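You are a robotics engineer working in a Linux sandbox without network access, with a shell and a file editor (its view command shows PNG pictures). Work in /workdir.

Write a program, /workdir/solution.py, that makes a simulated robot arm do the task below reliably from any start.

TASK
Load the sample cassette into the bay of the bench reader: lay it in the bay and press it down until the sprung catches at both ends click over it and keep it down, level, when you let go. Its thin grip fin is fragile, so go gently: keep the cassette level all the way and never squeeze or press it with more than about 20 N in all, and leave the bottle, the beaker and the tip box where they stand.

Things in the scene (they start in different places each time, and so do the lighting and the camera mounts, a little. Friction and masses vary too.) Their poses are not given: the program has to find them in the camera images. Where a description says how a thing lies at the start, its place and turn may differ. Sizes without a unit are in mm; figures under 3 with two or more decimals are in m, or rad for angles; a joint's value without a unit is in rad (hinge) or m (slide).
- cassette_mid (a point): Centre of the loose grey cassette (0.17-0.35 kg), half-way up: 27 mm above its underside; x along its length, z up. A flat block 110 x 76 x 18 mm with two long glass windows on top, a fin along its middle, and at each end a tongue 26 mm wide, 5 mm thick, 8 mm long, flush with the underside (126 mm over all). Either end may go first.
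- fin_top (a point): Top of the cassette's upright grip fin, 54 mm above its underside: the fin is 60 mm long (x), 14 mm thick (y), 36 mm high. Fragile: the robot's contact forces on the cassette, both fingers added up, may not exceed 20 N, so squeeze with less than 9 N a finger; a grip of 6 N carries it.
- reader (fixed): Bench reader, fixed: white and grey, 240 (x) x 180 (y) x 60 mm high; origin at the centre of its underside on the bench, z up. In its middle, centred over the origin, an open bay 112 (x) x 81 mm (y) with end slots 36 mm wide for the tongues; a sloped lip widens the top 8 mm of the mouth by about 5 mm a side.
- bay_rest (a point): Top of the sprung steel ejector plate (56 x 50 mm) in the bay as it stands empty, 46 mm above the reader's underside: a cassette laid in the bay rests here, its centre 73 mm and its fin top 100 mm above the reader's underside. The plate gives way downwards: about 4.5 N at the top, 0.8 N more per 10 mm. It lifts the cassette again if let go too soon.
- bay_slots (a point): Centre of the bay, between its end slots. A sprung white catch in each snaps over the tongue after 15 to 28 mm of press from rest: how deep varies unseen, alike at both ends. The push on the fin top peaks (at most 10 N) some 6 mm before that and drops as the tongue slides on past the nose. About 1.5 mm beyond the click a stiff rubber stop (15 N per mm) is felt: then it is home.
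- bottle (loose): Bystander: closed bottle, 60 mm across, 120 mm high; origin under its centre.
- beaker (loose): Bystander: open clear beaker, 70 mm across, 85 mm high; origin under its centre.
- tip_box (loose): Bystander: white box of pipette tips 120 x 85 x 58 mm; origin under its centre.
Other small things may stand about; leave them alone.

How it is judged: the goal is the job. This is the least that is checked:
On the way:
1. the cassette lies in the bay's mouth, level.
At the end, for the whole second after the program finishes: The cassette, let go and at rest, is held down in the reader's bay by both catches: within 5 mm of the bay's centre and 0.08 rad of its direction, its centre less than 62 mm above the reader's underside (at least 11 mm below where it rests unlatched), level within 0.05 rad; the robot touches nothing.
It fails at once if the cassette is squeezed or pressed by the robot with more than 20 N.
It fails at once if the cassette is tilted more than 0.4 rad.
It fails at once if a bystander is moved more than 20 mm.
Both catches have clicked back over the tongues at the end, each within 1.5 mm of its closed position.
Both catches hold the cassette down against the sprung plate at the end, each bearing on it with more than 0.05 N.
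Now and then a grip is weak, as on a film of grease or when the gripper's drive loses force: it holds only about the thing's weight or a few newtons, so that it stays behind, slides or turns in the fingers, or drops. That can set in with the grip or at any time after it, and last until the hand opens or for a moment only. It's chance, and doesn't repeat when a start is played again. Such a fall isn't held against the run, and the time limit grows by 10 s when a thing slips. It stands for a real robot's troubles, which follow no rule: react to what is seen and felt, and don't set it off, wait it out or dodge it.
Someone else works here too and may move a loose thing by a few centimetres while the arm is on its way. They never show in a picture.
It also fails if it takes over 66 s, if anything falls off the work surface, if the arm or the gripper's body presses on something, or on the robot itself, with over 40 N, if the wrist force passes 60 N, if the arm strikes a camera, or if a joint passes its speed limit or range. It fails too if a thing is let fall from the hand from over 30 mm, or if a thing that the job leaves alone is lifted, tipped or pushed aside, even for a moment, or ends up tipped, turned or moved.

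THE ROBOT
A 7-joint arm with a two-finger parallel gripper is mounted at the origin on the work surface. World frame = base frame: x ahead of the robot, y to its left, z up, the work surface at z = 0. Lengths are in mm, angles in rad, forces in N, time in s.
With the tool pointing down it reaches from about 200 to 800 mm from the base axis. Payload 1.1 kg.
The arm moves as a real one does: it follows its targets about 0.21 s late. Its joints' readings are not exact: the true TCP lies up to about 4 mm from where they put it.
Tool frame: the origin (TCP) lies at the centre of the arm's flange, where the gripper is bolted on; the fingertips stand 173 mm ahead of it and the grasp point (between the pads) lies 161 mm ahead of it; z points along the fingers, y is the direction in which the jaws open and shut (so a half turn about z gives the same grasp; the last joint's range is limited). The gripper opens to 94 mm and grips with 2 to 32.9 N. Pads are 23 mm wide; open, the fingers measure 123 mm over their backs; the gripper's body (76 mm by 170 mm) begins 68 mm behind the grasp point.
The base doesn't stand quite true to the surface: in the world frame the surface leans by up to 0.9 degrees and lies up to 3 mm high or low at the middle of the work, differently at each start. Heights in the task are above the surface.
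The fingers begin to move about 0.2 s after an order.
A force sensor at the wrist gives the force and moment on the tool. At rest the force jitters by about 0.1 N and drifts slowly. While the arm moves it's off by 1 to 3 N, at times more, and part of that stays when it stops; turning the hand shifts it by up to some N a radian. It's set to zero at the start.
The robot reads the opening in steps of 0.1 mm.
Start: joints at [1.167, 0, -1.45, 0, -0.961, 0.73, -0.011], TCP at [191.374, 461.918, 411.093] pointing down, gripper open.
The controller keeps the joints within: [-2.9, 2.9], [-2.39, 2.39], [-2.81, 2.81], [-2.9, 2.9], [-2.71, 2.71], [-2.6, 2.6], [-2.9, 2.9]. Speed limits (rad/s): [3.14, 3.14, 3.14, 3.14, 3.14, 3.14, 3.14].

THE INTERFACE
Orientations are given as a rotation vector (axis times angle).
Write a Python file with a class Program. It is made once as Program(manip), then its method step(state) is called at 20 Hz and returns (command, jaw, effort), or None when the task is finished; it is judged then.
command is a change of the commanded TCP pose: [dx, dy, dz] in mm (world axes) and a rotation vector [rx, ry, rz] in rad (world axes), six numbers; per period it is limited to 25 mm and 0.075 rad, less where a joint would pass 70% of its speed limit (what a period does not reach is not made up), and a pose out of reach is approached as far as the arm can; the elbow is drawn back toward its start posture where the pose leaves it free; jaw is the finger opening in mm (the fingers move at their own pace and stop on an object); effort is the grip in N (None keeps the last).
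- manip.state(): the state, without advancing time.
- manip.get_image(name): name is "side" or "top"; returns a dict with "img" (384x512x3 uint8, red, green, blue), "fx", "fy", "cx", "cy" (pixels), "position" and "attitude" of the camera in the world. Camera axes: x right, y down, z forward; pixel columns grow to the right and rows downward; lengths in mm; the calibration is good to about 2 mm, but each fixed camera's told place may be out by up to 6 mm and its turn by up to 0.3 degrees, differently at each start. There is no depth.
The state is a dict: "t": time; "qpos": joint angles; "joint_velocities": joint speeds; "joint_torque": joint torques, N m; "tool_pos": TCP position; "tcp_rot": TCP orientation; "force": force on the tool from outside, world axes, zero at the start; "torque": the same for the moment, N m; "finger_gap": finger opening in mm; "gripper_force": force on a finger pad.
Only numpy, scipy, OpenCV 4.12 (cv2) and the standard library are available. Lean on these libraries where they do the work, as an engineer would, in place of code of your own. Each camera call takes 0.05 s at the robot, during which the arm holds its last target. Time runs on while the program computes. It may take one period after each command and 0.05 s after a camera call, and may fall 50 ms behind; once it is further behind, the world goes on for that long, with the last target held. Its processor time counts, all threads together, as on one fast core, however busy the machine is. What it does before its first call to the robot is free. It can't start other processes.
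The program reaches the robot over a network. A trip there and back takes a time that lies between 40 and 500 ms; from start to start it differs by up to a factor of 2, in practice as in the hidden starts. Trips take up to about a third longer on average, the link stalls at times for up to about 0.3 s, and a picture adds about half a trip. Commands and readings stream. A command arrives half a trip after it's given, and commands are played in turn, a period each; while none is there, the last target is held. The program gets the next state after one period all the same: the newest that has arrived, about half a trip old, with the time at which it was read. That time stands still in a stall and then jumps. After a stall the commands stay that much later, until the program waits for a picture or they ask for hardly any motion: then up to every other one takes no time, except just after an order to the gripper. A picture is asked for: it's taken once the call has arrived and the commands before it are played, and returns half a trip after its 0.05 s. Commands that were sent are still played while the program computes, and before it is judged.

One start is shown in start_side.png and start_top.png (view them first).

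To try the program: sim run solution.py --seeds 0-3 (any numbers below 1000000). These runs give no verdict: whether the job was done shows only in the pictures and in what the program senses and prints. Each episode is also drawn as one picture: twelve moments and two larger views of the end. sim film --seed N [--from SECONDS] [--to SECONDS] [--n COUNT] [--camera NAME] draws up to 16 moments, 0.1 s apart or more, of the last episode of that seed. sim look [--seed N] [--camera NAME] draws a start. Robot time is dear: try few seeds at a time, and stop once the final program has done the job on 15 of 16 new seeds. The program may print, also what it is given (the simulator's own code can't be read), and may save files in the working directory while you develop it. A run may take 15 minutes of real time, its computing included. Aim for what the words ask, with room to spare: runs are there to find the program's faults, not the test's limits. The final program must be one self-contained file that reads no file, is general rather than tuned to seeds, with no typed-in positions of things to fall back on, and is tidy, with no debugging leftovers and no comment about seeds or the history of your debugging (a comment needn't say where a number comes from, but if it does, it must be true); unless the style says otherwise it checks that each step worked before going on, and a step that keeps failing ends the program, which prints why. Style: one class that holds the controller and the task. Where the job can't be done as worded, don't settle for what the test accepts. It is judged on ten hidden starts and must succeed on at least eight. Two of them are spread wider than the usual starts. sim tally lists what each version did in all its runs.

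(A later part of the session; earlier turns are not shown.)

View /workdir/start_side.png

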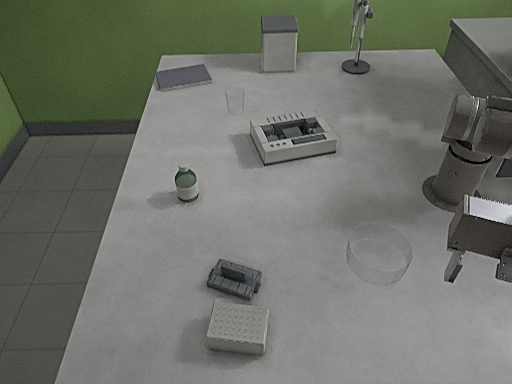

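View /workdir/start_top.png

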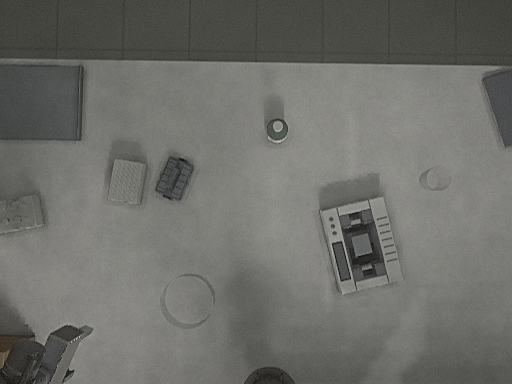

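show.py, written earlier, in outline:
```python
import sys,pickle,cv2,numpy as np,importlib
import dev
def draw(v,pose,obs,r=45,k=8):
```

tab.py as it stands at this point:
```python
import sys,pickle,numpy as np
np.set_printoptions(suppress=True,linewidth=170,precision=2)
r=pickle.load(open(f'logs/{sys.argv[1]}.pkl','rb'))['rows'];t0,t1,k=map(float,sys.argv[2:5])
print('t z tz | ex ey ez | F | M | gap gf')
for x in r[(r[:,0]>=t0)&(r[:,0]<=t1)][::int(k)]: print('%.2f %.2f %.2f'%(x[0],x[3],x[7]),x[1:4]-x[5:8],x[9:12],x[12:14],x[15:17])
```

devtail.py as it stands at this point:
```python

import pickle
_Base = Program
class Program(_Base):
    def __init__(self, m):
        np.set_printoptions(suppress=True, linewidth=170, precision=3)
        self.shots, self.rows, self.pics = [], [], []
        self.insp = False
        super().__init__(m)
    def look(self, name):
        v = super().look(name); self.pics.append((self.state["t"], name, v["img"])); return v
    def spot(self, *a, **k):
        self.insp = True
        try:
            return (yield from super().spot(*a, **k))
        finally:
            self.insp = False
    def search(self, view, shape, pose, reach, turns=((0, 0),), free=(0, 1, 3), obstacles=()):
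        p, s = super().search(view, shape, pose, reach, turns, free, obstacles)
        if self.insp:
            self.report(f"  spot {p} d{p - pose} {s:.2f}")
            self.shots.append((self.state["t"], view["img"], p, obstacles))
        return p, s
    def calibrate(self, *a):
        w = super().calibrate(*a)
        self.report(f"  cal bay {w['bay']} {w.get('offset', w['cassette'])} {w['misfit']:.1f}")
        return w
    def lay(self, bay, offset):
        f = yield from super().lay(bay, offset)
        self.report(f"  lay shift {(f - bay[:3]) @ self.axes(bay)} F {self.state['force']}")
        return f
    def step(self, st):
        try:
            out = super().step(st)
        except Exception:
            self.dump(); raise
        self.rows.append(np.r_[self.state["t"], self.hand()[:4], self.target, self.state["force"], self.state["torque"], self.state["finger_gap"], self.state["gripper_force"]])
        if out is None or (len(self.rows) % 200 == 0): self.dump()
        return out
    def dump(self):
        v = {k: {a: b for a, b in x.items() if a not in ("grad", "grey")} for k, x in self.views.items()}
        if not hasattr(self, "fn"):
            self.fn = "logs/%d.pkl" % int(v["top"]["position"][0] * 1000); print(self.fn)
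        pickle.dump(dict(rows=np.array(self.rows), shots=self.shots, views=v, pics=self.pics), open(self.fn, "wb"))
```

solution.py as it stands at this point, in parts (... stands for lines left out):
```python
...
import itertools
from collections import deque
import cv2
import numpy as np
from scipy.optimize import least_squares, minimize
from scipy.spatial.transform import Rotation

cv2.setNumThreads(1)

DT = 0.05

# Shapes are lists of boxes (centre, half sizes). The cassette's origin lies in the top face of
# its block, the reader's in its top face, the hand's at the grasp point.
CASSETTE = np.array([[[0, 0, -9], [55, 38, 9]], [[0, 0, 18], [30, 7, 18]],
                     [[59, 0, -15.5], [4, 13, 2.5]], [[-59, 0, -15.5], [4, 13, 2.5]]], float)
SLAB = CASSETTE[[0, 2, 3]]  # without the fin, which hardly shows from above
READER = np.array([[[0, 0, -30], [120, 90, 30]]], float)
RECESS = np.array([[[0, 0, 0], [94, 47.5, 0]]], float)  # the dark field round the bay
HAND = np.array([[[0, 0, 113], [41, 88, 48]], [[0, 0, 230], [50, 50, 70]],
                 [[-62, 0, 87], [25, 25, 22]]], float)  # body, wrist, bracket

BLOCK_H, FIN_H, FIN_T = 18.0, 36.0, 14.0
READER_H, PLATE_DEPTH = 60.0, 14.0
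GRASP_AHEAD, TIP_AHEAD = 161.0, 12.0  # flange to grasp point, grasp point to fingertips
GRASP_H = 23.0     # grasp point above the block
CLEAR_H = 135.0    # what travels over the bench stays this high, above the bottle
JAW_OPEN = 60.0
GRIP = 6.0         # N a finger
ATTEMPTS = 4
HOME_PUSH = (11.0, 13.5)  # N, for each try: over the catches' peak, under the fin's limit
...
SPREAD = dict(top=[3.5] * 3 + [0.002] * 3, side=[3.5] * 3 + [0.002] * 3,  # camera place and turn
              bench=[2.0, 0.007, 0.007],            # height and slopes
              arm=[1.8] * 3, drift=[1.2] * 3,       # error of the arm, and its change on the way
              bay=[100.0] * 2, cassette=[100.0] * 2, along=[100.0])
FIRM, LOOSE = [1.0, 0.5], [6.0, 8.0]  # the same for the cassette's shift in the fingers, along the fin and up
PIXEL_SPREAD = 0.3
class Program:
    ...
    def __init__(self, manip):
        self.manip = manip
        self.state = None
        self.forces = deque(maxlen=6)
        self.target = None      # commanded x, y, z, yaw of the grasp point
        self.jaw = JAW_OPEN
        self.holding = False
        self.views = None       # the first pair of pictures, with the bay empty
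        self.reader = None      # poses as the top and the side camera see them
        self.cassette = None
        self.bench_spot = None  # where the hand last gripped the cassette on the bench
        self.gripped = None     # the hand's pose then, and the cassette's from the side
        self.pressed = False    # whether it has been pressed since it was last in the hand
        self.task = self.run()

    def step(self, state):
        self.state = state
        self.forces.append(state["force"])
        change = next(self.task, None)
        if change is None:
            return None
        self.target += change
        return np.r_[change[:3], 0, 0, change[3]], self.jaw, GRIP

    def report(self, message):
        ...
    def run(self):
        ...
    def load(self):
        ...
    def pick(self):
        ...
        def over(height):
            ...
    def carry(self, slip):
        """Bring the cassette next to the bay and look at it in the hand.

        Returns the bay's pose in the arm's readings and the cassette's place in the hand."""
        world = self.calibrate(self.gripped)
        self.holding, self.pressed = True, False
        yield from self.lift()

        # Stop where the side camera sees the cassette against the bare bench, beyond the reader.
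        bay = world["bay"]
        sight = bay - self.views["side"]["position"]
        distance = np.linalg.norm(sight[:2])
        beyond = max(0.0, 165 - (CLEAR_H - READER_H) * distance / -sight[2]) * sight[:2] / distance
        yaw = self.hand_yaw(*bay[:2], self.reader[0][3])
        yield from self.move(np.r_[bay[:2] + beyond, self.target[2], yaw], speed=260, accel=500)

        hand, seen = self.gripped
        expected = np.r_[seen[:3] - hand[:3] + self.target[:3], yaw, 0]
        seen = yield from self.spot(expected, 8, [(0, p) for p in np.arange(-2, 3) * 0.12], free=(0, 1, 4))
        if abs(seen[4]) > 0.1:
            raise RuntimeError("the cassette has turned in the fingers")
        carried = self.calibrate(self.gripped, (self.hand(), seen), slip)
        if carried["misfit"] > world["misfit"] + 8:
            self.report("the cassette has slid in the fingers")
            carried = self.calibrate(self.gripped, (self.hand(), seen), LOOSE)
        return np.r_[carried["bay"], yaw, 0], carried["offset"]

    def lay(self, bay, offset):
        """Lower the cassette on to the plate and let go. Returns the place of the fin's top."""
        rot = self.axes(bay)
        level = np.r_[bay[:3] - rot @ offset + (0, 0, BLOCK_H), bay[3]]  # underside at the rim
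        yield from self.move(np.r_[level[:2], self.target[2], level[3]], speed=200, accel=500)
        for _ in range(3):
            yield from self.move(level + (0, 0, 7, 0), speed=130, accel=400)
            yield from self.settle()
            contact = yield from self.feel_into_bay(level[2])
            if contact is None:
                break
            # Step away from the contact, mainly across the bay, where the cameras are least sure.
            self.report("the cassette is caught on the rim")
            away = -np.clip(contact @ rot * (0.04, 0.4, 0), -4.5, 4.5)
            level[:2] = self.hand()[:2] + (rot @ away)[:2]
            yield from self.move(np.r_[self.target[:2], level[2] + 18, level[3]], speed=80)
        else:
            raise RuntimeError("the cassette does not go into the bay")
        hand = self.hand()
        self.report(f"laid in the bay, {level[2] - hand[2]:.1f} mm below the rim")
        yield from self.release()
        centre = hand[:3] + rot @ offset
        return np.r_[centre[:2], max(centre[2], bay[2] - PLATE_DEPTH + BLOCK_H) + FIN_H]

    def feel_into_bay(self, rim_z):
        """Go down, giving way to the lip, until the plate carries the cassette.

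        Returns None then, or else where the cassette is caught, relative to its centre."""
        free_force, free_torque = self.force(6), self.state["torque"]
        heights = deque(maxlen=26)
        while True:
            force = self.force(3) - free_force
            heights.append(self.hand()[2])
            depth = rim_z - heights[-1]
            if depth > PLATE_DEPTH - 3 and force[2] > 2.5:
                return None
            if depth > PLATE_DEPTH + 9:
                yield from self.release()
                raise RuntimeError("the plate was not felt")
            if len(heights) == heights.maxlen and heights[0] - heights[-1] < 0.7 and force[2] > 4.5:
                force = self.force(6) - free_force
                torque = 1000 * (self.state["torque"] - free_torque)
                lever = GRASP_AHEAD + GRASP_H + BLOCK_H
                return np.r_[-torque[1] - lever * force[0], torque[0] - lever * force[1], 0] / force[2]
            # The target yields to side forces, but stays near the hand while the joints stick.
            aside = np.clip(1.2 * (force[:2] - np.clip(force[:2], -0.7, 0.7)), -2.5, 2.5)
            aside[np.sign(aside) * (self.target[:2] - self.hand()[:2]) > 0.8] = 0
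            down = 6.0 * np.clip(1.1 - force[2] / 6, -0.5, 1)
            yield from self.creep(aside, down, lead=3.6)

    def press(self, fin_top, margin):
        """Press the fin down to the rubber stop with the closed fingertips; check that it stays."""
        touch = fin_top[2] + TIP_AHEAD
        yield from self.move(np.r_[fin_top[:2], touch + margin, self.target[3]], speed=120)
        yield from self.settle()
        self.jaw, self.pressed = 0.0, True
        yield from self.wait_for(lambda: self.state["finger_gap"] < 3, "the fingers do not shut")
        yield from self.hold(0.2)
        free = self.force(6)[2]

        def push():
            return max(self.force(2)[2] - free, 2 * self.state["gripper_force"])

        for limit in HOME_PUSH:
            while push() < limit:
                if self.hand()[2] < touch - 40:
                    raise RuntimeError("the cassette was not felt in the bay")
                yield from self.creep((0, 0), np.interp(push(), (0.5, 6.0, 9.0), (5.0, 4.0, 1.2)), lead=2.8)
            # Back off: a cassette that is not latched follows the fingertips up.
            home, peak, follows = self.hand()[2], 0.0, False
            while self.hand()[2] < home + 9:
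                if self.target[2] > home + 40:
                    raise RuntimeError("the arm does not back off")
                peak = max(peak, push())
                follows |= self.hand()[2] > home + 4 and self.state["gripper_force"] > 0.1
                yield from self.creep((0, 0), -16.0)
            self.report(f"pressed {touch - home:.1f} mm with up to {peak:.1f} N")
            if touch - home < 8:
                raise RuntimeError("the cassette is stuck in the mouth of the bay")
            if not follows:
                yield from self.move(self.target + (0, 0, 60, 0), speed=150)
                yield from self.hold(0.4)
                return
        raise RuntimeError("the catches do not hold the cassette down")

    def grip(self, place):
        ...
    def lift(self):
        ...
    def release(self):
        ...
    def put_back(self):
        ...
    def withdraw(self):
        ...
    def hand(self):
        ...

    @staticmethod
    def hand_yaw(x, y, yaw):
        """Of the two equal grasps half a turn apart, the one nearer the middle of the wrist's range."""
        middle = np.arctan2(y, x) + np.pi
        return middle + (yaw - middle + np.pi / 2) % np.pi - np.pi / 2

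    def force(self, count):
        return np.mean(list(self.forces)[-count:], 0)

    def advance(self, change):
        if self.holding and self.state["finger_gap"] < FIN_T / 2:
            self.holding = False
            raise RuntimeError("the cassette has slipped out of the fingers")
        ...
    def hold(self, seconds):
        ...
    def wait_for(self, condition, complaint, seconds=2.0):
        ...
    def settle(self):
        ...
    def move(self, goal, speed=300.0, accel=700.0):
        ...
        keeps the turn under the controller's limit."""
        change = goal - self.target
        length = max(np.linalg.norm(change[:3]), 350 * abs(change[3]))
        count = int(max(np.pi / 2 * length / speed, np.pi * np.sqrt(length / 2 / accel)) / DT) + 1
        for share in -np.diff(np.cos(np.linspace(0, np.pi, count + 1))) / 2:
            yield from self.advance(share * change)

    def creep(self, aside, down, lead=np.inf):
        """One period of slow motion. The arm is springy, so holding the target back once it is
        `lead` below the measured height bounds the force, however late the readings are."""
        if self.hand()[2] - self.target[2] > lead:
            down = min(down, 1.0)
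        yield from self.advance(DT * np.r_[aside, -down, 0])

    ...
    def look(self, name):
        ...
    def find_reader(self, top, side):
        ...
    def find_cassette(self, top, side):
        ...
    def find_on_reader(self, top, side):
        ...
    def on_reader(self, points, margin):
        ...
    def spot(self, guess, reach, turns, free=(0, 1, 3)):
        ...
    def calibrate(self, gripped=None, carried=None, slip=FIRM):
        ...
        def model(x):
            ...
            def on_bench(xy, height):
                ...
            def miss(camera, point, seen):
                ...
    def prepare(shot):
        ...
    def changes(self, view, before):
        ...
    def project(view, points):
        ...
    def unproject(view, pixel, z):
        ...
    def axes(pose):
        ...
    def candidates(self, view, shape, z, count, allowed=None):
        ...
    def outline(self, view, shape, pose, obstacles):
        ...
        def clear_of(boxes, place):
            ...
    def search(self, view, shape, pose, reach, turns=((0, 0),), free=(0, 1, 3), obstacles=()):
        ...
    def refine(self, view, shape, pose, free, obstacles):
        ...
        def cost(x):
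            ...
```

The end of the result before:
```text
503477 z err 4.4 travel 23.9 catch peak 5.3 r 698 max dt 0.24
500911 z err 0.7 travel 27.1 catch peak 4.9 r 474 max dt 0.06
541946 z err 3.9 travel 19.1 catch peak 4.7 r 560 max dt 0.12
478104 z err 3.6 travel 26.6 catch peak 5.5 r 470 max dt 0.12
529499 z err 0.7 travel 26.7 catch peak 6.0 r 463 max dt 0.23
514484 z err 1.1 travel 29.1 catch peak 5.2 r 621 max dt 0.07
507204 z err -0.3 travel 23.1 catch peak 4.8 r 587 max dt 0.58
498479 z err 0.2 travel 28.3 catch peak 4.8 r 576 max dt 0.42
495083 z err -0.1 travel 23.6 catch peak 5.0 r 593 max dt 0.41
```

```bash
cd /workdir; python3 - <<'E'
s=open('solution.py').read()
def rep(a,b):
    global s
    assert s.count(a)==1,a
    s=s.replace(a,b)
def block(a,b,new):
    global s
    i=s.index(a);j=s.index(b,i);s=s[:i]+new+s[j:]
rep("abs(seen[4]) > 0.1:","abs(seen[4]) > 0.15:")
rep('''        return np.r_[carried["bay"], yaw, 0], carried["offset"]''','''        sag = (BLOCK_H * np.sin(seen[4]), 0, 0)  # it is the underside that has to meet the bay
        return np.r_[carried["bay"], yaw, 0], carried["offset"] - sag''')
rep("level + (0, 0, 7, 0)","level + (0, 0, 8, 0)")
block("        heights = deque(maxlen=26)","    def press(",'''        heights = deque(maxlen=30)
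        deadline = self.state["t"] + 9
        borne_from = -np.inf  # depth since which something has borne the cassette squarely
        while True:
            force = self.force(3) - free_force
            sideways = force[:2] - np.clip(force[:2], -0.7, 0.7)
            heights.append(self.hand()[2])
            depth = rim_z - heights[-1]
            if force[2] < 3.5 or np.linalg.norm(sideways) > 1.5:
                borne_from = depth
            if force[2] > 2.5 and (depth > PLATE_DEPTH - 3 or depth > max(borne_from + 3, 6)):
                return None
            if depth > PLATE_DEPTH + 9:
                yield from self.release()
                raise RuntimeError("the plate was not felt")
            stalled = len(heights) == heights.maxlen and heights[0] - heights[-1] < 0.7
            if (stalled and force[2] > 4.5) or self.state["t"] > deadline:
                force = self.force(6) - free_force
                torque = 1000 * (self.state["torque"] - free_torque)
                lever = GRASP_AHEAD + GRASP_H + BLOCK_H
                return np.r_[-torque[1] - lever * force[0], torque[0] - lever * force[1], 0] / max(force[2], 1)
            # The cassette pivots between the pads rather than slide down the lip, so the descent
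            # waits while the hand steps aside. The target stays near the hand if the joints stick.
            aside = np.clip(1.5 * sideways, -3, 3)
            aside[np.sign(aside) * (self.target[:2] - self.hand()[:2]) > 1.5] = 0
            down = 6.0 * np.clip(1.1 - force[2] / 6, -0.5, 1) * np.clip(1 - np.linalg.norm(sideways) / 2.5, 0.1, 1)
            yield from self.creep(aside, down, lead=3.6)

''')
rep("borne_from = -np.inf ","borne_from = 0.0 ")
rep("touch - home < 8","touch - home < 6")
rep("margin=11","margin=12")
open('solution.py','w').write(s)
E
cat solution.py devtail.py > dev.py; sim run dev.py --seeds 10-15 | grep -v -e drawn -e " cal "
```

```text
seed 10: ran (36.11 s, 0.47 s of it while the program computed)
  peaks (forces smoothed over 0.04 s; joint_speed as a share of its limit): {'wrist_N': 11.37, 'joint_speed': 0.29}
  printed:
      3.2 s    spot [568.509  82.931  18.      0.208   0.   ] d[ 0.006  0.085  0.    -0.001  0.   ] 0.46
      4.7 s    spot [568.408  83.094  18.      0.203   0.   ] d[-0.101  0.163  0.    -0.004  0.   ] 0.44
      7.6 s    spot [567.226  85.773  18.      0.185   0.   ] d[-1.182  2.679  0.    -0.018  0.   ] 0.41
    logs/541144.pkl
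     11.8 s    spot [ 667.96  -238.802  152.175    2.892   -0.023] d[ 3.872  1.914 -0.     0.    -0.023] 0.45
     18.4 s  laid in the bay, 11.1 mm below the rim
     18.8 s    lay shift [-2.851 -0.038 42.855] F [ 1.478  1.176 -0.128]
     33.6 s  pressed 25.9 mm with up to 11.4 N
     34.7 s  done: the cassette is home and stays down
seed 11: ran (36.78 s, 0.46 s of it while the program computed)
  peaks (forces smoothed over 0.04 s; joint_speed as a share of its limit): {'wrist_N': 13.37, 'joint_speed': 0.28}
  printed:
      3.8 s    spot [402.901 207.336  18.     -0.707   0.   ] d[-0.209 -0.045  0.     0.002  0.   ] 0.52
      5.2 s    spot [403.548 207.005  18.     -0.7     0.   ] d[ 0.647 -0.331  0.     0.007  0.   ] 0.51
      8.3 s    spot [400.441 203.089  18.     -0.707   0.   ] d[-3.107 -3.916  0.    -0.007  0.   ] 0.48
    logs/489710.pkl
     12.9 s    spot [ 414.493 -204.873  152.159    2.813    0.004] d[3.111 5.533 0.    0.    0.004] 0.68
     20.2 s  laid in the bay, 13.2 mm below the rim
     20.7 s    lay shift [-0.711  0.229 40.844] F [-1.258  1.807  0.005]
     34.2 s  pressed 27.2 mm with up to 13.7 N
     35.3 s  done: the cassette is home and stays down
seed 12: ran (34.55 s, 0.5 s of it while the program computed)
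  peaks (forces smoothed over 0.04 s; joint_speed as a share of its limit): {'wrist_N': 11.74, 'joint_speed': 0.36}
  printed:
      3.5 s    spot [450.749 -83.675  18.     -0.39    0.   ] d[ 0.739  0.274 -0.    -0.005  0.   ] 0.51
      4.9 s    spot [450.429 -84.157  18.     -0.394   0.   ] d[-0.32  -0.481  0.    -0.004  0.   ] 0.52
      8.0 s    spot [451.856 -81.526  18.     -0.42    0.   ] d[ 1.428  2.631  0.    -0.025  0.   ] 0.52
     11.3 s    spot [579.924   5.741 152.198   2.914   0.018] d[-0.415 -0.881  0.     0.     0.018] 0.54
    logs/497069.pkl
     18.5 s  laid in the bay, 11.1 mm below the rim
     18.9 s    lay shift [-3.684 -1.013 42.902] F [0.6   0.625 0.724]
     32.0 s  pressed 24.4 mm with up to 11.6 N
     33.1 s  done: the cassette is home and stays down
seed 13: ran (35.38 s, 0.27 s of it while the program computed)
  peaks (forces smoothed over 0.04 s; joint_speed as a share of its limit): {'wrist_N': 11.75, 'joint_speed': 0.32}; upsets: ['cassette was moved 32 mm at 2.4 s']
  printed:
      3.7 s    spot [ 559.906 -134.491   18.      -0.64     0.   ] d[-17.504 -27.043   0.     -0.009   0.   ] 0.59
      3.7 s  the cassette has been moved
      5.5 s    spot [ 559.955 -134.51    18.      -0.634    0.   ] d[ 0.049 -0.019  0.     0.006  0.   ] 0.56
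      8.5 s    spot [ 560.346 -134.4     18.      -0.661    0.   ] d[ 0.391  0.11   0.    -0.027  0.   ] 0.50
    logs/536592.pkl
     11.8 s    spot [478.872  13.32  152.219   2.973  -0.001] d[ 2.843 -2.2   -0.     0.    -0.001] 0.62
     20.5 s  laid in the bay, 11.3 mm below the rim
     20.9 s    lay shift [-4.382 -0.081 42.694] F [ 2.16   1.839 -0.007]
     32.9 s  pressed 20.5 mm with up to 11.8 N
     34.0 s  done: the cassette is home and stays down
seed 14: ran (38.35 s, 0.57 s of it while the program computed)
  peaks (forces smoothed over 0.04 s; joint_speed as a share of its limit): {'wrist_N': 11.65, 'joint_speed': 0.3}
  printed:
      4.1 s    spot [ 669.752 -134.528   18.       0.852    0.   ] d[-0.314  0.153  0.    -0.006  0.   ] 0.47
      5.5 s    spot [ 669.521 -135.019   18.       0.847    0.   ] d[-0.231 -0.491  0.    -0.006  0.   ] 0.49
      8.7 s    spot [ 666.261 -132.806   18.       0.833    0.   ] d[-3.26   2.212  0.    -0.013  0.   ] 0.45
    logs/512511.pkl
     12.8 s    spot [607.977 179.022 152.416   3.396  -0.007] d[-2.274 -1.874  0.     0.    -0.007] 0.67
     19.9 s  laid in the bay, 14.6 mm below the rim
     20.4 s    lay shift [ 0.321 -0.41  40.   ] F [-0.203  0.201 -0.08 ]
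     35.8 s  pressed 28.6 mm with up to 11.5 N
     36.9 s  done: the cassette is home and stays down
seed 15: ran (42.12 s, 0.52 s of it while the program computed)
  peaks (forces smoothed over 0.04 s; joint_speed as a share of its limit): {'wrist_N': 14.34, 'joint_speed': 0.23}
  printed:
      3.2 s    spot [589.39  187.554  18.     -0.389   0.   ] d[ 0.841 -0.194  0.    -0.002  0.   ] 0.64
      4.7 s    spot [589.047 187.381  18.     -0.388   0.   ] d[-0.343 -0.173  0.     0.001  0.   ] 0.61
      8.0 s    spot [589.408 188.005  18.     -0.396   0.   ] d[ 0.361  0.624 -0.    -0.008  0.   ] 0.61
    logs/494411.pkl
     12.5 s    spot [ 491.772 -193.504  152.232    2.824    0.006] d[0.682 4.234 0.    0.    0.006] 0.57
     19.9 s  the cassette is caught on the rim
     26.6 s  laid in the bay, 16.1 mm below the rim
     27.1 s    lay shift [-2.515  4.133 40.   ] F [ 0.536 -1.74   0.682]
     39.6 s  pressed 22.0 mm with up to 12.4 N
     40.7 s  done: the cassette is home and stays down
6 run
```

```bash
cd /workdir; cat > t4.py <<'E'
from show import *
A=[]
for n in ('536592','497069','494411','541144','512511'):
  d=pickle.load(open(f'logs/{n}.pkl','rb'));V={k:P.prepare(v) for k,v in d['views'].items()};P.views=V
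  rd=P.find_reader(**V)
  t,img,pose,obs=d['shots'][-1]
  row=[]
  for v,sh,p,ob,r in((P.prepare(dict(V['side'],img=img)),dev.CASSETTE,pose,obs,32),(V['side'],dev.RECESS,rd[1],(),52)):
    k=10;c=np.round(P.project(v,p[:3])).astype(int)
    im=cv2.warpAffine(v['img'][...,::-1],np.float32([[k,0,k*(r-c[0])],[0,k,k*(r*.65-c[1])]]),(2*r*k,int(1.3*r*k)),flags=cv2.INTER_CUBIC)
    im=cv2.convertScaleAbs(im,alpha=1.4,beta=-10)
    l,nn,w=P.outline(v,sh,p,ob)
    for q in (P.project(v,p[:3]+l@P.axes(p).T)-c+(r,r*.65))*k: cv2.circle(im,tuple(int(round(x)) for x in q),2,(0,0,255),-1)
    row.append(cv2.resize(im,(600,390),interpolation=cv2.INTER_AREA))
  A.append(np.hstack(row))
cv2.imwrite('a.png',np.vstack(A))
E
python3 t4.py; python3 tab.py 536592 15 21 4; python3 tab.py 494411 16 27 5
```

View /workdir/a.png

```text
t z tz | ex ey ez | F | M | gap gf
15.01 109.85 106.91 [0.22 0.4  2.94] [ 2.15  1.63 -3.7 ] [0.01 0.01] [13.99  6.  ]
15.21 108.68 105.71 [0.2  0.39 2.97] [ 1.8   1.57 -3.49] [0.01 0.02] [13.99  6.  ]
15.41 107.50 104.51 [0.21 0.39 2.99] [ 2.02  1.82 -3.08] [0.01 0.01] [13.99  6.  ]
15.61 106.31 103.31 [0.21 0.38 3.  ] [ 1.94  1.61 -3.61] [0.01 0.02] [13.99  6.  ]
15.81 105.09 102.11 [0.19 0.4  2.98] [ 1.99  1.59 -3.37] [0.01 0.02] [13.99  6.  ]
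16.01 103.90 100.91 [0.2  0.39 2.99] [ 1.85  2.01 -3.37] [0.01 0.01] [13.99  6.  ]
16.22 102.67 99.71 [0.21 0.41 2.96] [ 1.96  1.58 -3.63] [0.01 0.02] [13.99  6.  ]
16.42 101.46 98.51 [0.21 0.4  2.95] [ 1.7   1.7  -3.67] [0.01 0.  ] [13.99  6.  ]
16.61 100.29 97.31 [0.2  0.4  2.98] [ 2.04  1.68 -3.69] [0.01 0.01] [13.99  6.  ]
16.81 99.16 96.11 [0.4  0.18 3.05] [ 2.52  1.83 -3.37] [ 0.01 -0.01] [13.99  6.  ]
17.01 98.20 94.93 [0.81 0.12 3.27] [ 2.88  1.52 -2.4 ] [-0.05 -0.12] [13.99  6.  ]
17.21 97.27 94.02 [1.19 0.2  3.25] [ 4.05  1.61 -1.57] [-0.11 -0.31] [13.99  6.  ]
17.41 96.40 93.74 [1.15 0.29 2.66] [ 5.35  1.18 -0.1 ] [-0.17 -0.53] [13.99  6.  ]
17.62 95.73 93.68 [0.9  0.33 2.04] [6.84 0.78 1.36] [-0.21 -0.76] [13.99  6.01]
17.81 95.14 93.66 [0.63 0.43 1.49] [7.44 0.32 2.11] [-0.26 -0.94] [13.99  6.  ]
18.02 94.46 93.64 [0.29 0.73 0.81] [ 8.39 -0.09  2.79] [-0.4  -1.07] [13.99  6.  ]
18.22 93.83 93.64 [-0.07  1.13  0.19] [ 8.64 -0.92  2.9 ] [-0.51 -1.18] [13.99  6.  ]
18.41 93.35 93.64 [-0.53  1.59 -0.29] [ 9.41 -1.01  3.24] [-0.57 -1.24] [13.99  6.  ]
18.61 92.83 93.64 [-1.01  1.6  -0.82] [ 9.69 -1.6   3.39] [-0.63 -1.3 ] [13.99  6.  ]
18.81 91.24 93.54 [-1.95  1.59 -2.3 ] [ 5.7   1.04 -2.28] [-0.1  -0.71] [13.99  6.  ]
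19.01 91.40 93.28 [-2.78  1.43 -1.89] [ 3.56  1.25 -3.95] [-0.05 -0.37] [13.99  6.  ]
19.21 92.82 92.20 [-2.28  1.56  0.62] [ 2.24  1.74 -3.27] [0.02 0.01] [13.99  6.  ]
19.41 92.93 91.22 [-1.78  0.72  1.7 ] [-0.01  2.93 -3.24] [0.18 0.42] [13.99  6.  ]
19.61 92.42 90.83 [-1.32 -0.23  1.59] [-0.07  2.55 -2.92] [0.2  0.49] [13.99  6.  ]
19.81 92.35 90.60 [ 0.05 -0.28  1.75] [-0.74  1.97 -2.87] [0.09 0.59] [13.99  6.  ]
20.01 92.34 90.48 [1.26 0.08 1.86] [-0.45  1.91 -2.85] [0.02 0.58] [13.99  6.  ]
20.21 92.41 90.36 [2.09 0.42 2.04] [-0.94  1.86 -2.07] [0.08 0.61] [13.99  6.  ]
20.41 90.92 89.99 [1.8  0.37 0.93] [0.47 1.98 0.42] [0.1  0.28] [13.99  6.  ]
20.61 90.52 89.99 [1.47 0.3  0.53] [1.64 2.73 0.43] [0.23 0.03] [13.99  6.  ]
20.81 90.67 89.99 [1.1  0.2  0.67] [ 2.29  1.57 -0.37] [0.   0.02] [19.61  0.  ]
t z tz | ex ey ez | F | M | gap gf
16.03 105.89 102.91 [0.19 0.44 2.98] [ 0.72 -2.24 -2.57] [0.06 0.05] [13.99  6.  ]
16.28 104.40 101.41 [0.2  0.42 2.99] [ 0.73 -1.73 -3.18] [0.06 0.05] [13.99  6.  ]
16.53 102.91 99.91 [0.18 0.37 3.  ] [ 0.7  -1.74 -2.95] [0.08 0.03] [13.99  6.  ]
16.78 101.42 98.41 [0.09 0.03 3.01] [ 0.61 -1.83 -2.77] [0.06 0.04] [13.99  6.  ]
17.03 99.90 96.91 [0.09 0.02 2.99] [ 1.05 -2.1  -2.58] [0.06 0.04] [13.99  6.  ]
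17.28 98.42 95.41 [0.1  0.01 3.02] [ 0.53 -1.77 -3.1 ] [0.06 0.04] [13.99  6.  ]
17.53 96.93 93.91 [0.1  0.03 3.02] [ 0.91 -1.99 -2.93] [0.06 0.04] [13.99  6.  ]
17.78 95.42 92.41 [0.1  0.02 3.02] [ 0.8  -2.22 -2.75] [0.06 0.04] [13.99  6.  ]
18.02 94.26 90.92 [ 0.63 -0.12  3.35] [ 1.57 -1.9  -1.74] [ 0.03 -0.09] [13.99  6.  ]
18.28 93.19 89.85 [ 1.04 -0.28  3.34] [ 2.12 -3.31  0.62] [-0.18 -0.15] [13.99  6.  ]
18.53 92.48 89.67 [1.11 0.07 2.8 ] [ 1.99 -6.6   4.67] [-0.75 -0.09] [13.99  6.  ]
18.78 92.14 89.73 [1.18 0.66 2.42] [ 0.41 -9.34  8.42] [-1.28  0.13] [13.99  6.  ]
19.03 91.97 89.80 [1.33 1.32 2.16] [ -0.29 -10.8   10.29] [-1.54  0.27] [13.99  5.99]
19.28 91.90 89.88 [1.52 1.59 2.02] [ -0.42 -11.39  11.1 ] [-1.64  0.29] [13.99  5.99]
19.52 91.90 89.95 [1.53 1.58 1.95] [ -0.33 -11.14  10.68] [-1.66  0.27] [13.99  5.99]
19.78 91.88 90.03 [1.52 1.59 1.85] [ -0.35 -11.3   10.99] [-1.66  0.25] [13.99  5.99]
20.03 91.89 94.37 [ 1.53  1.59 -2.48] [ -0.29 -11.29  10.95] [-1.66  0.26] [13.99  5.99]
20.28 91.89 112.15 [  1.53   1.59 -20.25] [ -0.42 -11.23  10.92] [-1.66  0.26] [13.99  5.99]
20.53 95.31 119.13 [ -1.29   2.86 -23.82] [ 3.95 -2.53 -2.32] [-0.11 -0.63] [13.99  6.  ]
20.78 113.68 110.97 [-1.25  5.44  2.7 ] [ 0.86 -1.86 -2.23] [0.06 0.01] [13.99  6.  ]
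21.03 116.51 109.51 [-0.55  3.58  7.  ] [ 0.93 -1.39 -2.43] [0.07 0.07] [13.99  6.  ]
21.28 116.11 109.51 [2.11 0.29 6.6 ] [ 0.93 -2.08 -2.52] [0.05 0.05] [13.99  6.  ]
21.53 111.91 109.51 [0.78 0.32 2.4 ] [ 1.22 -1.61 -3.03] [0.06 0.06] [13.99  6.  ]
21.78 110.64 109.51 [0.34 0.43 1.13] [ 1.   -1.65 -2.7 ] [0.06 0.05] [13.99  6.  ]
22.03 110.40 108.31 [0.23 0.46 2.09] [ 0.9  -1.65 -2.38] [0.05 0.05] [13.99  6.  ]
22.29 109.84 106.81 [0.25 0.48 3.03] [ 1.05 -1.76 -2.38] [0.05 0.05] [13.99  6.  ]
22.53 108.44 105.31 [0.21 0.48 3.13] [ 1.21 -1.67 -2.31] [0.06 0.05] [13.99  6.  ]
22.78 106.96 103.81 [0.22 0.47 3.15] [ 0.71 -1.24 -2.66] [0.06 0.05] [13.99  6.  ]
23.03 105.46 102.31 [0.22 0.49 3.16] [ 0.72 -1.2  -2.31] [0.06 0.05] [13.99  6.  ]
23.28 103.95 100.81 [0.22 0.48 3.15] [ 0.63 -1.94 -2.88] [0.06 0.05] [13.99  6.  ]
23.53 102.47 99.31 [0.22 0.48 3.16] [ 0.6  -1.51 -2.73] [0.06 0.05] [13.99  6.  ]
23.78 100.95 97.81 [0.21 0.47 3.14] [ 0.57 -2.04 -2.67] [0.06 0.05] [13.99  6.  ]
24.03 99.46 96.31 [0.22 0.48 3.15] [ 1.05 -2.   -2.57] [0.06 0.05] [13.99  6.  ]
24.28 97.95 94.81 [0.21 0.49 3.14] [ 1.03 -2.02 -2.93] [0.05 0.05] [13.99  6.  ]
24.53 96.47 93.31 [0.23 0.49 3.16] [ 0.71 -1.73 -2.9 ] [0.06 0.05] [13.99  6.  ]
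24.78 94.96 91.81 [0.21 0.49 3.15] [ 0.69 -1.96 -3.12] [0.06 0.05] [13.99  6.  ]
25.02 93.51 90.31 [0.22 0.48 3.2 ] [ 1.29 -2.01 -2.86] [0.06 0.05] [13.99  6.  ]
25.28 91.95 88.81 [0.2  0.48 3.14] [ 0.79 -1.51 -2.77] [0.05 0.05] [13.99  6.  ]
25.53 90.45 87.31 [0.2  0.48 3.14] [ 0.95 -1.77 -2.81] [0.06 0.05] [13.99  6.  ]
25.78 88.96 85.81 [0.01 0.55 3.16] [ 0.43 -1.65 -2.07] [0.1  0.13] [13.99  6.  ]
25.96 87.97 84.73 [-0.24  0.66  3.24] [-1.08 -1.23 -0.94] [0.18 0.32] [13.99  6.  ]
26.28 85.91 83.79 [0.21 0.62 2.13] [-0.99 -1.39 -1.53] [0.19 0.42] [13.99  6.  ]
26.53 85.52 83.00 [1.22 0.44 2.52] [-0.53 -1.62 -0.11] [0.14 0.32] [13.99  6.  ]
26.78 85.05 82.85 [1.88 0.26 2.21] [ 0.94 -2.18  1.71] [0.06 0.07] [13.99  6.  ]
```

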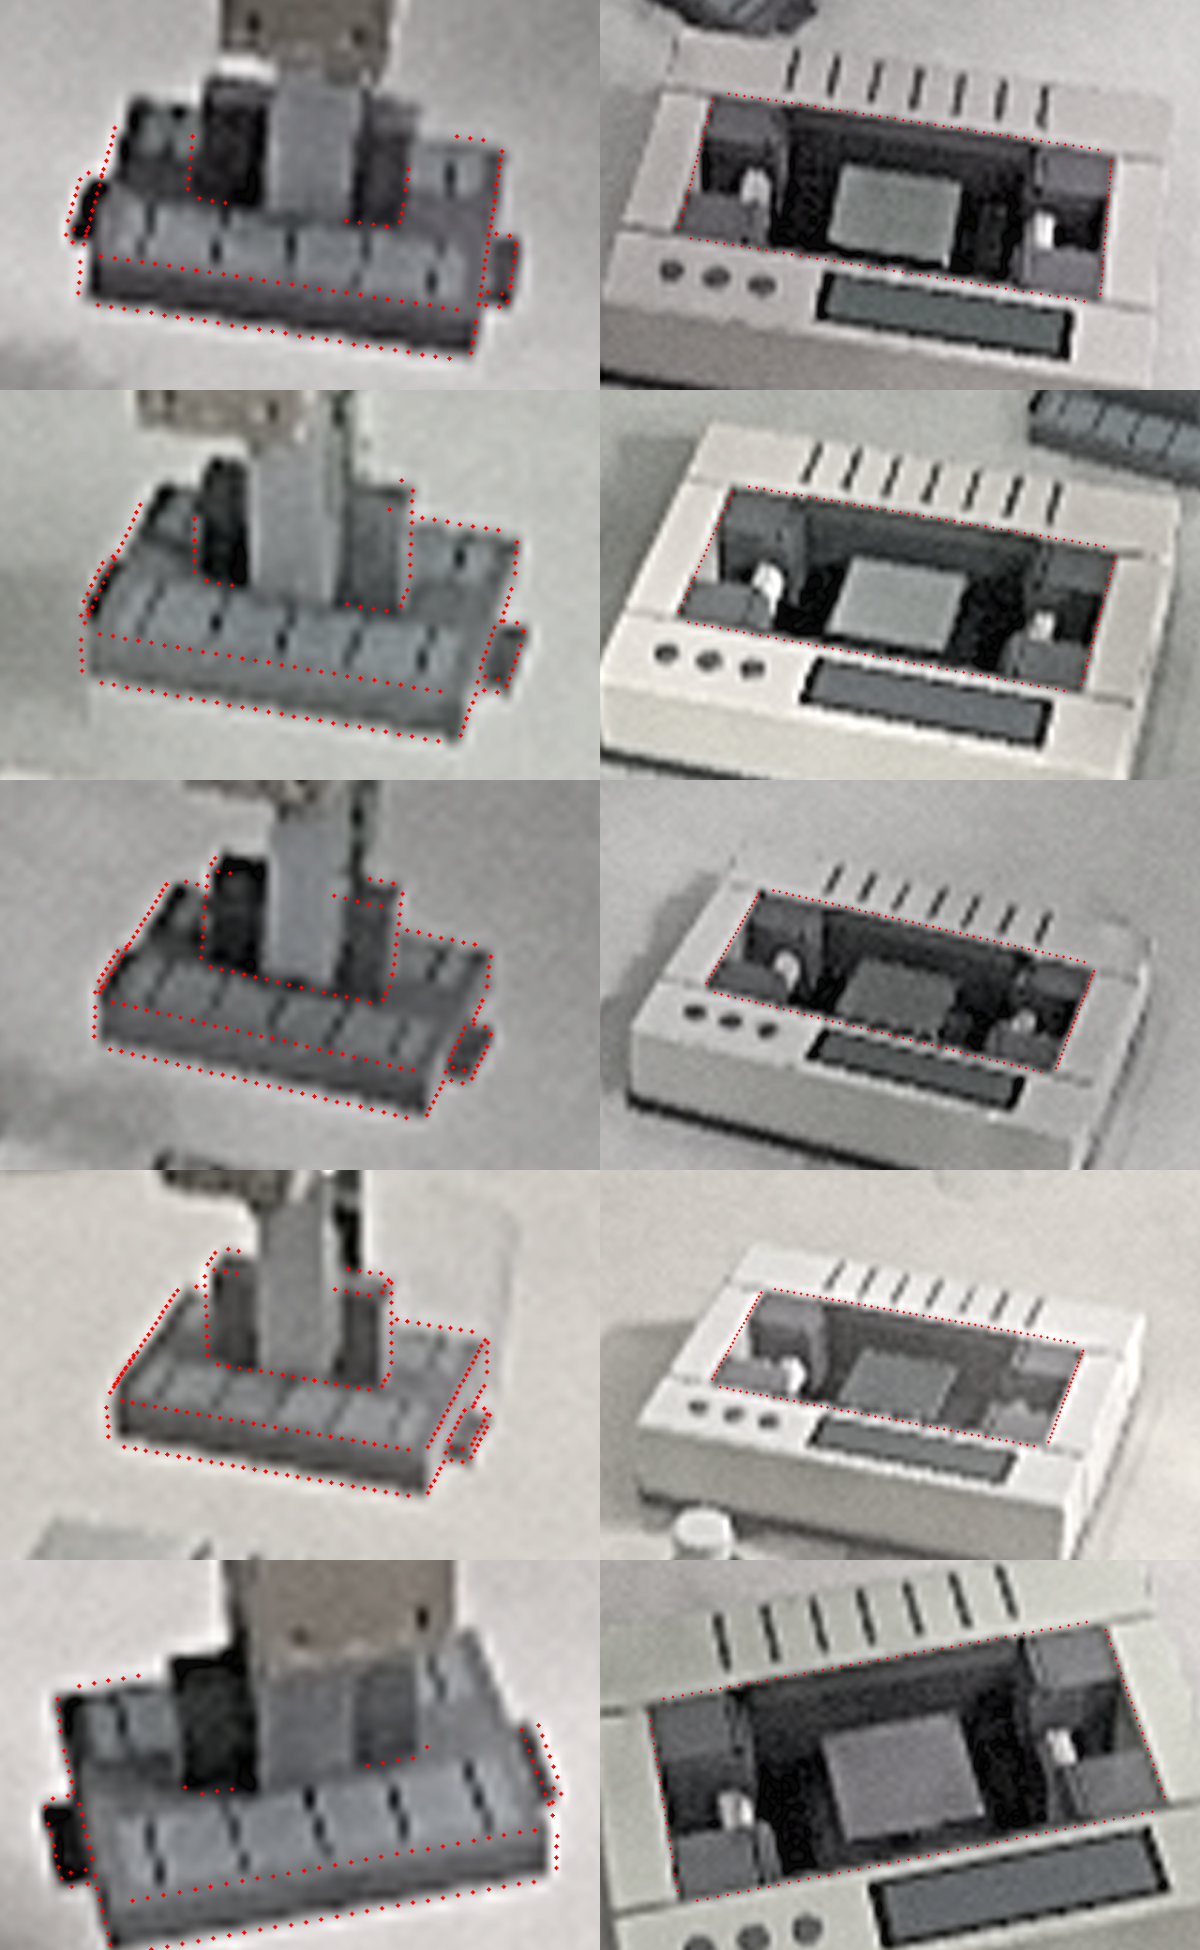

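```bash
cd /workdir; cat > t5.py <<'E'
from show import *
from scipy.optimize import minimize
L={'503477':-3.9,'500911':-1.35,'541946':-.9,'478104':-1.4,'529499':.66,'514484':0,'507204':1.4,'498479':-2.3,'495083':-.8,'536592':-4.4,'497069':-3.7,'494411':-2.5,'541144':-2.9,'512511':.3,'489710':-.7}
S=[]
for n in L:
  d=pickle.load(open(f'logs/{n}.pkl','rb'))
  t,img,pose,obs=[s for s in d['shots'] if s[2][2]>100][-1]
  S.append((P.prepare(dict(d['views']['side'],img=img)),pose,obs))
def shape(x):
    B=dev.CASSETTE.copy();B[0,1,:2]-=x[:2];B[0,1,2]-=x[2];B[1,1,0]-=x[3];B[2:,0,0]-=np.array([x[4],-x[4]]);return B
for x in [(0,0,0,0,0),(.5,0,0,.5,.5),(1,0,0,1,1),(1.5,0,0,1.5,1.5),(1,.5,0,1,1),(1,1,0,1,1),(1,.5,.5,1,1),(1,0,.5,1,1),(1,0,0,0,1),(1,0,0,1,0),(0,0,0,1,1)]:
    R=[P.refine(v,shape(x),p,(0,1,4),o) for v,p,o in S]
    dd=np.array([(r[0]-s[1])[:3]@P.axes(s[1]) for r,s in zip(R,S)])
    print(x,'%.4f'%np.mean([r[1] for r in R]),np.round(dd[:,0],1),'y',np.round(dd[:,1].mean(),2))
print(list(L.values()))
E
python3 t5.py
```

```text
(0, 0, 0, 0, 0) 0.5739 [ 0.  -0.   0.   0.   0.1 -0.   0.  -0.1  0.   0.   0.   0.   0.   0.  -0.1] y 0.08
(0.5, 0, 0, 0.5, 0.5) 0.5782 [ 0.   0.3  0.2 -0.1  0.1  0.  -0.2 -0.8 -0.4  0.9 -0.   0.  -0.4 -0.  -0.2] y 0.18
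(1, 0, 0, 1, 1) 0.5794 [ 0.2  0.6  0.5  0.1  0.1 -0.  -0.3 -1.1 -0.7  1.5 -0.1  0.  -0.7 -0.6 -0.3] y 0.2
(1.5, 0, 0, 1.5, 1.5) 0.5779 [ 0.2  0.9  0.5  0.2  0.1  0.  -0.5 -1.3 -0.9  1.7 -0.2  0.1 -0.9 -1.4 -0.3] y 0.18
(1, 0.5, 0, 1, 1) 0.5822 [ 0.   0.6  0.4  0.   0.1  0.1 -0.3 -0.8 -1.   1.4 -0.   0.1 -0.5 -0.7 -0.2] y -0.05
(1, 1, 0, 1, 1) 0.5846 [ 0.1  0.6  0.5 -0.1  0.1  0.1 -0.4 -1.  -1.   1.5 -0.1  0.1 -0.5 -0.7 -0.3] y -0.28
(1, 0.5, 0.5, 1, 1) 0.5841 [ 0.   0.6  0.6 -0.   0.2  0.1 -0.4 -1.  -1.   1.5 -0.1  0.  -0.6 -0.9 -0.3] y -0.13
(1, 0, 0.5, 1, 1) 0.5824 [ 0.   0.7  0.3 -0.   0.1  0.2 -0.3 -1.2 -0.8  1.6 -0.3 -0.  -0.7 -0.9 -0.4] y 0.09
(1, 0, 0, 0, 1) 0.5754 [-0.   0.6  0.5  0.   0.1  0.2  0.  -1.4 -0.9  1.2 -0.2  0.1 -0.3 -0.7 -0.2] y 0.18
(1, 0, 0, 1, 0) 0.5623 [ 0.   0.7  0.2 -0.1  0.1 -0.  -0.6 -1.1 -0.6  1.5 -0.2 -0.2 -0.6 -0.9 -0.5] y 0.11
(0, 0, 0, 1, 1) 0.5871 [ 0.2 -0.1  0.  -0.   0.2 -0.2 -0.6 -1.2  0.5  0.3 -0.  -0.  -0.3  0.  -0.3] y 0.14
[-3.9, -1.35, -0.9, -1.4, 0.66, 0, 1.4, -2.3, -0.8, -4.4, -3.7, -2.5, -2.9, 0.3, -0.7]
```

```bash
cd /workdir; python3 - <<'E'
s=open('solution.py').read()
def rep(a,b):
    global s
    assert s.count(a)==1,a
    s=s.replace(a,b)
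def block(a,b,new):
    global s
    i=s.index(a);j=s.index(b,i);s=s[:i]+new+s[j:]
block("CASSETTE = np","READER = np",'''# From the side the cassette looks up to 1 mm smaller all round; from above its fin hardly shows.
CASSETTE = np.array([[[0, 0, -9], [54.2, 37.3, 8.7]], [[0, 0, 17.7], [29, 7, 18]],
                     [[58, 0, -15.2], [4, 13, 2.5]], [[-58, 0, -15.2], [4, 13, 2.5]]])
SLAB = np.array([[[0, 0, -9], [55, 38, 9]], [[59, 0, -15.5], [4, 13, 2.5]], [[-59, 0, -15.5], [4, 13, 2.5]]])
''')
block("        for _ in range(3):\n            yield from self.move(level","    def press(",'''        start = 8.0
        for _ in range(5):
            yield from self.move(level + (0, 0, start, 0), speed=130, accel=400)
            yield from self.settle()
            depth, force, torque = yield from self.touch_down(level[2])
            force, torque = force @ rot, torque @ rot
            square = np.linalg.norm(force[:2]) < 0.5 * force[2]
            if depth > (7.5 if square else 10.5):
                break
            # The cassette would pivot between the pads rather than slide down the lip, so it is
            # lifted and moved: the way the lip pushes or, if it sits on top, away from the contact.
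            if square:
                lever = GRASP_AHEAD + GRASP_H + BLOCK_H
                contact = (np.r_[-torque[1], torque[0]] - lever * force[:2]) / force[2]
                away = -np.clip(contact * (0.04, 0.3), -4, 4)
            else:
                away = force[:2] / np.linalg.norm(force[:2]) * (1.8, 3.0)
            self.report(f"touched the rim {depth:.1f} mm down; stepping aside by {np.round(away, 1)} mm")
            yield from self.move(np.r_[self.target[:2], level[2] - depth + 13, level[3]], speed=100, accel=1200)
            level[:2] += rot[:2, :2] @ away
            yield from self.move(np.r_[level[:2], self.target[2:]])
            start = 4 - depth
        else:
            raise RuntimeError("the cassette does not go into the bay")
        self.report(f"laid in the bay, {depth:.1f} mm below the rim")
        centre = self.hand()[:3] + rot @ offset
        yield from self.release()
        return np.r_[centre[:2], max(centre[2], bay[2] - PLATE_DEPTH + BLOCK_H) + FIN_H]

    def touch_down(self, rim_z):
        """Creep down until something bears the cassette. Returns depth, force and moment (N mm)."""
        free = self.wrench(6)
        while True:
            depth, load = rim_z - self.hand()[2], self.wrench(3) - free
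            if load[2] > 2.5 or (np.linalg.norm(load[:3]) > 3.5 and depth < PLATE_DEPTH - 3):
                break
            if depth > PLATE_DEPTH + 9:
                yield from self.release()
                raise RuntimeError("the plate was not felt")
            yield from self.creep(5.0, lead=3.2)
        yield from self.hold(0.15)
        load = self.wrench(4) - free
        return depth, load[:3], 1000 * load[3:]

''')
rep("self.forces = deque(maxlen=6)","self.wrenches = deque(maxlen=6)")
rep('self.forces.append(state["force"])','self.wrenches.append(np.r_[state["force"], state["torque"]])')
rep('''    def force(self, count):
        return np.mean(list(self.forces)[-count:], 0)''','''    def wrench(self, count):
        """Force and moment at the wrist, averaged over the last few periods."""
        return np.mean(list(self.wrenches)[-count:], 0)''')
s=s.replace("self.force(","self.wrench(").replace("self.creep((0, 0), ","self.creep(")
rep("def creep(self, aside, down,","def creep(self, down,")
rep("DT * np.r_[aside, -down, 0]","np.array([0, 0, -down * DT, 0])")
rep("One period of slow motion.","One period of slow descent.")
open('solution.py','w').write(s)
s=open('devtail.py').read()
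s=s.replace('''    def step(self, st):''','''    def touch_down(self, z):
        r = yield from super().touch_down(z)
        self.report(f"  touch {r}")
        return r
    def step(self, st):''')
open('devtail.py','w').write(s)
E
cat solution.py devtail.py > dev.py; sim run dev.py --seeds 13,15,4,16,17,18 | grep -v -e drawn -e " cal " -e " spot "
```

```text
seed 13: ran (34.33 s, 0.5 s of it while the program computed)
  peaks (forces smoothed over 0.04 s; joint_speed as a share of its limit): {'wrist_N': 11.49, 'joint_speed': 0.32}; upsets: ['cassette was moved 32 mm at 2.5 s']
  printed:
      3.7 s  the cassette has been moved
    logs/536592.pkl
     19.5 s    touch (np.float64(12.465022476325231), array([ 3.343, -1.459,  4.989]), array([-254.897, -623.742,  105.3  ]))
     19.5 s  laid in the bay, 12.5 mm below the rim
     19.9 s    lay shift [-0.721 -0.143 41.112] F [ 1.686  1.926 -0.073]
     31.8 s  pressed 19.0 mm with up to 11.4 N
     32.9 s  done: the cassette is home and stays down
seed 15: ran (39.27 s, 0.49 s of it while the program computed)
  peaks (forces smoothed over 0.04 s; joint_speed as a share of its limit): {'wrist_N': 12.2, 'joint_speed': 0.23}
  printed:
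    logs/494411.pkl
     19.0 s    touch (np.float64(8.402142594462035), array([ 1.899, -1.453,  3.874]), array([-255.218, -336.808,    5.118]))
     19.0 s  touched the rim 8.4 mm down; stepping aside by [-1.7  1. ] mm
     24.0 s    touch (np.float64(13.377031055872223), array([-3.276,  0.297,  3.398]), array([ 40.203, 457.619,  87.771]))
     24.0 s  laid in the bay, 13.4 mm below the rim
     24.4 s    lay shift [-0.78   0.684 40.   ] F [ 0.972 -1.697  0.223]
     36.7 s  pressed 21.8 mm with up to 12.5 N
     37.8 s  done: the cassette is home and stays down
seed 4: ran (39.17 s, 0.35 s of it while the program computed)
  peaks (forces smoothed over 0.04 s; joint_speed as a share of its limit): {'wrist_N': 11.97, 'joint_speed': 0.25}
  printed:
    logs/503477.pkl
     17.4 s    touch (np.float64(2.996406277681899), array([ 3.122, -0.369,  3.509]), array([-131.231, -513.596,   68.908]))
     17.4 s  touched the rim 3.0 mm down; stepping aside by [-1.8 -0.5] mm
     22.6 s    touch (np.float64(12.156127914348957), array([-0.868,  1.027,  3.19 ]), array([ 96.759, 300.054,  51.593]))
     22.6 s  laid in the bay, 12.2 mm below the rim
     23.0 s    lay shift [-2.471 -1.001 41.413] F [0.332 3.221 0.123]
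     36.6 s  pressed 20.9 mm with up to 11.6 N
     37.8 s  done: the cassette is home and stays down
seed 16: ran (41.79 s, 0.32 s of it while the program computed)
  peaks (forces smoothed over 0.04 s; joint_speed as a share of its limit): {'wrist_N': 11.76, 'joint_speed': 0.38}; upsets: ['cassette was moved 20 mm at 2.2 s']
  printed:
      3.5 s  the cassette has been moved
    logs/504576.pkl
     18.3 s    touch (np.float64(6.962142621710484), array([ 2.994, -0.547,  3.093]), array([-131.943, -435.449,   74.363]))
     18.3 s  touched the rim 7.0 mm down; stepping aside by [-1.8  0.2] mm
     22.5 s    touch (np.float64(9.44164389857346), array([-3.473,  0.401,  3.447]), array([105.346, 463.176,  39.407]))
     22.5 s  touched the rim 9.4 mm down; stepping aside by [ 1.8 -0. ] mm
     26.5 s    touch (np.float64(12.289471888616106), array([-2.262, -0.038,  4.904]), array([ -4.627, 444.209,  38.94 ]))
     26.5 s  laid in the bay, 12.3 mm below the rim
     26.9 s    lay shift [ 0.047 -0.198 41.621] F [-2.352  1.475  0.366]
     39.3 s  pressed 19.4 mm with up to 11.7 N
     40.4 s  done: the cassette is home and stays down
seed 17: ran (46.15 s, 0.87 s of it while the program computed)
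  peaks (forces smoothed over 0.04 s; joint_speed as a share of its limit): {'wrist_N': 11.94, 'joint_speed': 0.31}
  printed:
      8.0 s  attempt 1 failed: the cassette has slipped out of the fingers
    logs/524194.pkl
     30.4 s    touch (np.float64(13.128563681087968), array([ 2.991, -0.632,  4.798]), array([ -49.084, -643.005,   77.262]))
     30.4 s  laid in the bay, 13.1 mm below the rim
     30.9 s    lay shift [-0.68   0.008 40.614] F [ 1.743 -0.879  0.213]
     43.6 s  pressed 23.4 mm with up to 12.2 N
     44.7 s  done: the cassette is home and stays down
seed 18: ran (46.45 s, 0.58 s of it while the program computed)
  peaks (forces smoothed over 0.04 s; joint_speed as a share of its limit): {'wrist_N': 11.38, 'joint_speed': 0.35}; upsets: ['cassette was moved 35 mm at 3.1 s']
  printed:
      4.0 s  the cassette has been moved
    logs/494522.pkl
     20.1 s    touch (np.float64(9.027460354741578), array([ 4.   , -1.068,  1.203]), array([-230.705, -785.787,   64.132]))
     20.1 s  touched the rim 9.0 mm down; stepping aside by [-1.8 -0.1] mm
     23.1 s    touch (np.float64(6.973372671180499), array([-3.136,  3.229,  3.078]), array([646.217, 409.092,  11.93 ]))
     23.1 s  touched the rim 7.0 mm down; stepping aside by [ 1.6 -1.5] mm
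     27.0 s    touch (np.float64(9.182731562827229), array([-2.96 , -3.052,  3.185]), array([-651.251,  382.827,  -48.152]))
     27.0 s  touched the rim 9.2 mm down; stepping aside by [0.8 2.7] mm
     30.9 s    touch (np.float64(9.887206866016186), array([-0.465, -0.32 ,  4.455]), array([ -6.024, 165.996,  31.113]))
     30.9 s  laid in the bay, 9.9 mm below the rim
     31.3 s    lay shift [ 0.241  0.295 43.783] F [1.992 0.722 0.116]
     43.9 s  pressed 20.4 mm with up to 11.5 N
     45.0 s  done: the cassette is home and stays down
6 run
```

```bash
cd /workdir; python3 - <<'E'
s=open('solution.py').read()
def rep(a,b):
    global s
    assert s.count(a)==1,a
    s=s.replace(a,b)
rep("        for _ in range(5):\n            yield from self.move(level","        for deep_enough in (10.5, 8.0, 5.0, 5.0, 5.0):  # on the lip, to slide in when let go\n            yield from self.move(level")
rep("(7.5 if square else 10.5)","(7.5 if square else deep_enough)")
rep("* (1.8, 3.0)\n","* (1.8, 3.0) * np.clip((11 - depth) / 6, 0.5, 1.3)\n                level[3] += np.clip(torque[2] / 7000, -0.012, 0.012)\n")
rep("level[2] - depth + 13, level[3]]","level[2] - depth + 13, self.target[3]]")
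rep("np.r_[level[:2], self.target[2:]])","np.r_[level[:2], self.target[2], level[3]])")
open('solution.py','w').write(s)
E
cat solution.py devtail.py > dev.py
cat > inj.py <<'E'
_B2 = Program
class Program(_B2):
    fired = 0
    def step(self, st):
        out = super().step(st)
        if out is not None and self.holding and not self.fired:
            d = (self.hand()[:3] - self.reader[0][:3]) @ self.axes(self.reader[0])
            if COND: self.fired = 1; self.report(f"INJECT {d}")
        if out is not None and 0 < self.fired < 5:
            self.fired += 1
            return out[0], 17.0, 2.0
        return out
E
mk(){ (cat dev.py; sed "s/COND/$1/" inj.py) > exp.py; sim run exp.py --seeds $2 | grep -v -e " cal " -e " spot " -e " touch "; }
mk "abs(d[1])<9 and d[2]<85" 19; mk "abs(d[1])<60" 20;  mk "abs(d[1])<230 and d[2]>105" 21
```

```text
seed 19: ran (35.04 s, 0.25 s of it while the program computed)
  peaks (forces smoothed over 0.04 s; joint_speed as a share of its limit): {'wrist_N': 12.01, 'joint_speed': 0.33}
  printed:
    logs/512795.pkl
     13.8 s  INJECT [ 4.029 -3.824 84.811]
     19.5 s  laid in the bay, 12.7 mm below the rim
     20.0 s    lay shift [ 0.132 -0.713 40.517] F [ 0.551 -1.258  0.082]
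     32.5 s  pressed 22.9 mm with up to 12.1 N
     33.6 s  done: the cassette is home and stays down
seed 19 drawn, picture: /workdir/pics/film_35_19.png
1 run
seed 20: ran (49.22 s, 0.61 s of it while the program computed)
  peaks (forces smoothed over 0.04 s; joint_speed as a share of its limit): {'wrist_N': 11.42, 'joint_speed': 0.39}; upsets: ['cassette was moved 26 mm at 2.9 s']
  printed:
      4.0 s  the cassette has been moved
    logs/510997.pkl
     14.0 s  INJECT [  0.613 -50.535 117.222]
     14.7 s  attempt 1 failed: the cassette has slipped out of the fingers
     18.9 s  the cassette lies askew on the reader
     30.9 s  laid in the bay, 7.9 mm below the rim
     31.4 s    lay shift [-0.825 -0.692 45.722] F [ 3.917 -1.224 -0.008]
     46.7 s  pressed 32.6 mm with up to 11.8 N
     47.8 s  done: the cassette is home and stays down
seed 20 drawn, picture: /workdir/pics/film_36_20.png
1 run
seed 21: ran (17.77 s, 0.94 s of it while the program computed)
  peaks (forces smoothed over 0.04 s; joint_speed as a share of its limit): {'wrist_N': 3.49, 'joint_speed': 0.34}
  printed:
     10.8 s  INJECT [-169.854  226.889  120.097]
    logs/540162.pkl
     11.4 s  attempt 1 failed: the cassette has slipped out of the fingers
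     13.8 s  attempt 2 failed: the cassette is not seen
     14.7 s  attempt 3 failed: the cassette is not seen
     15.8 s  attempt 4 failed: the cassette is not seen
     16.4 s  giving up: every attempt failed
seed 21 drawn, picture: /workdir/pics/film_37_21.png
1 run
```

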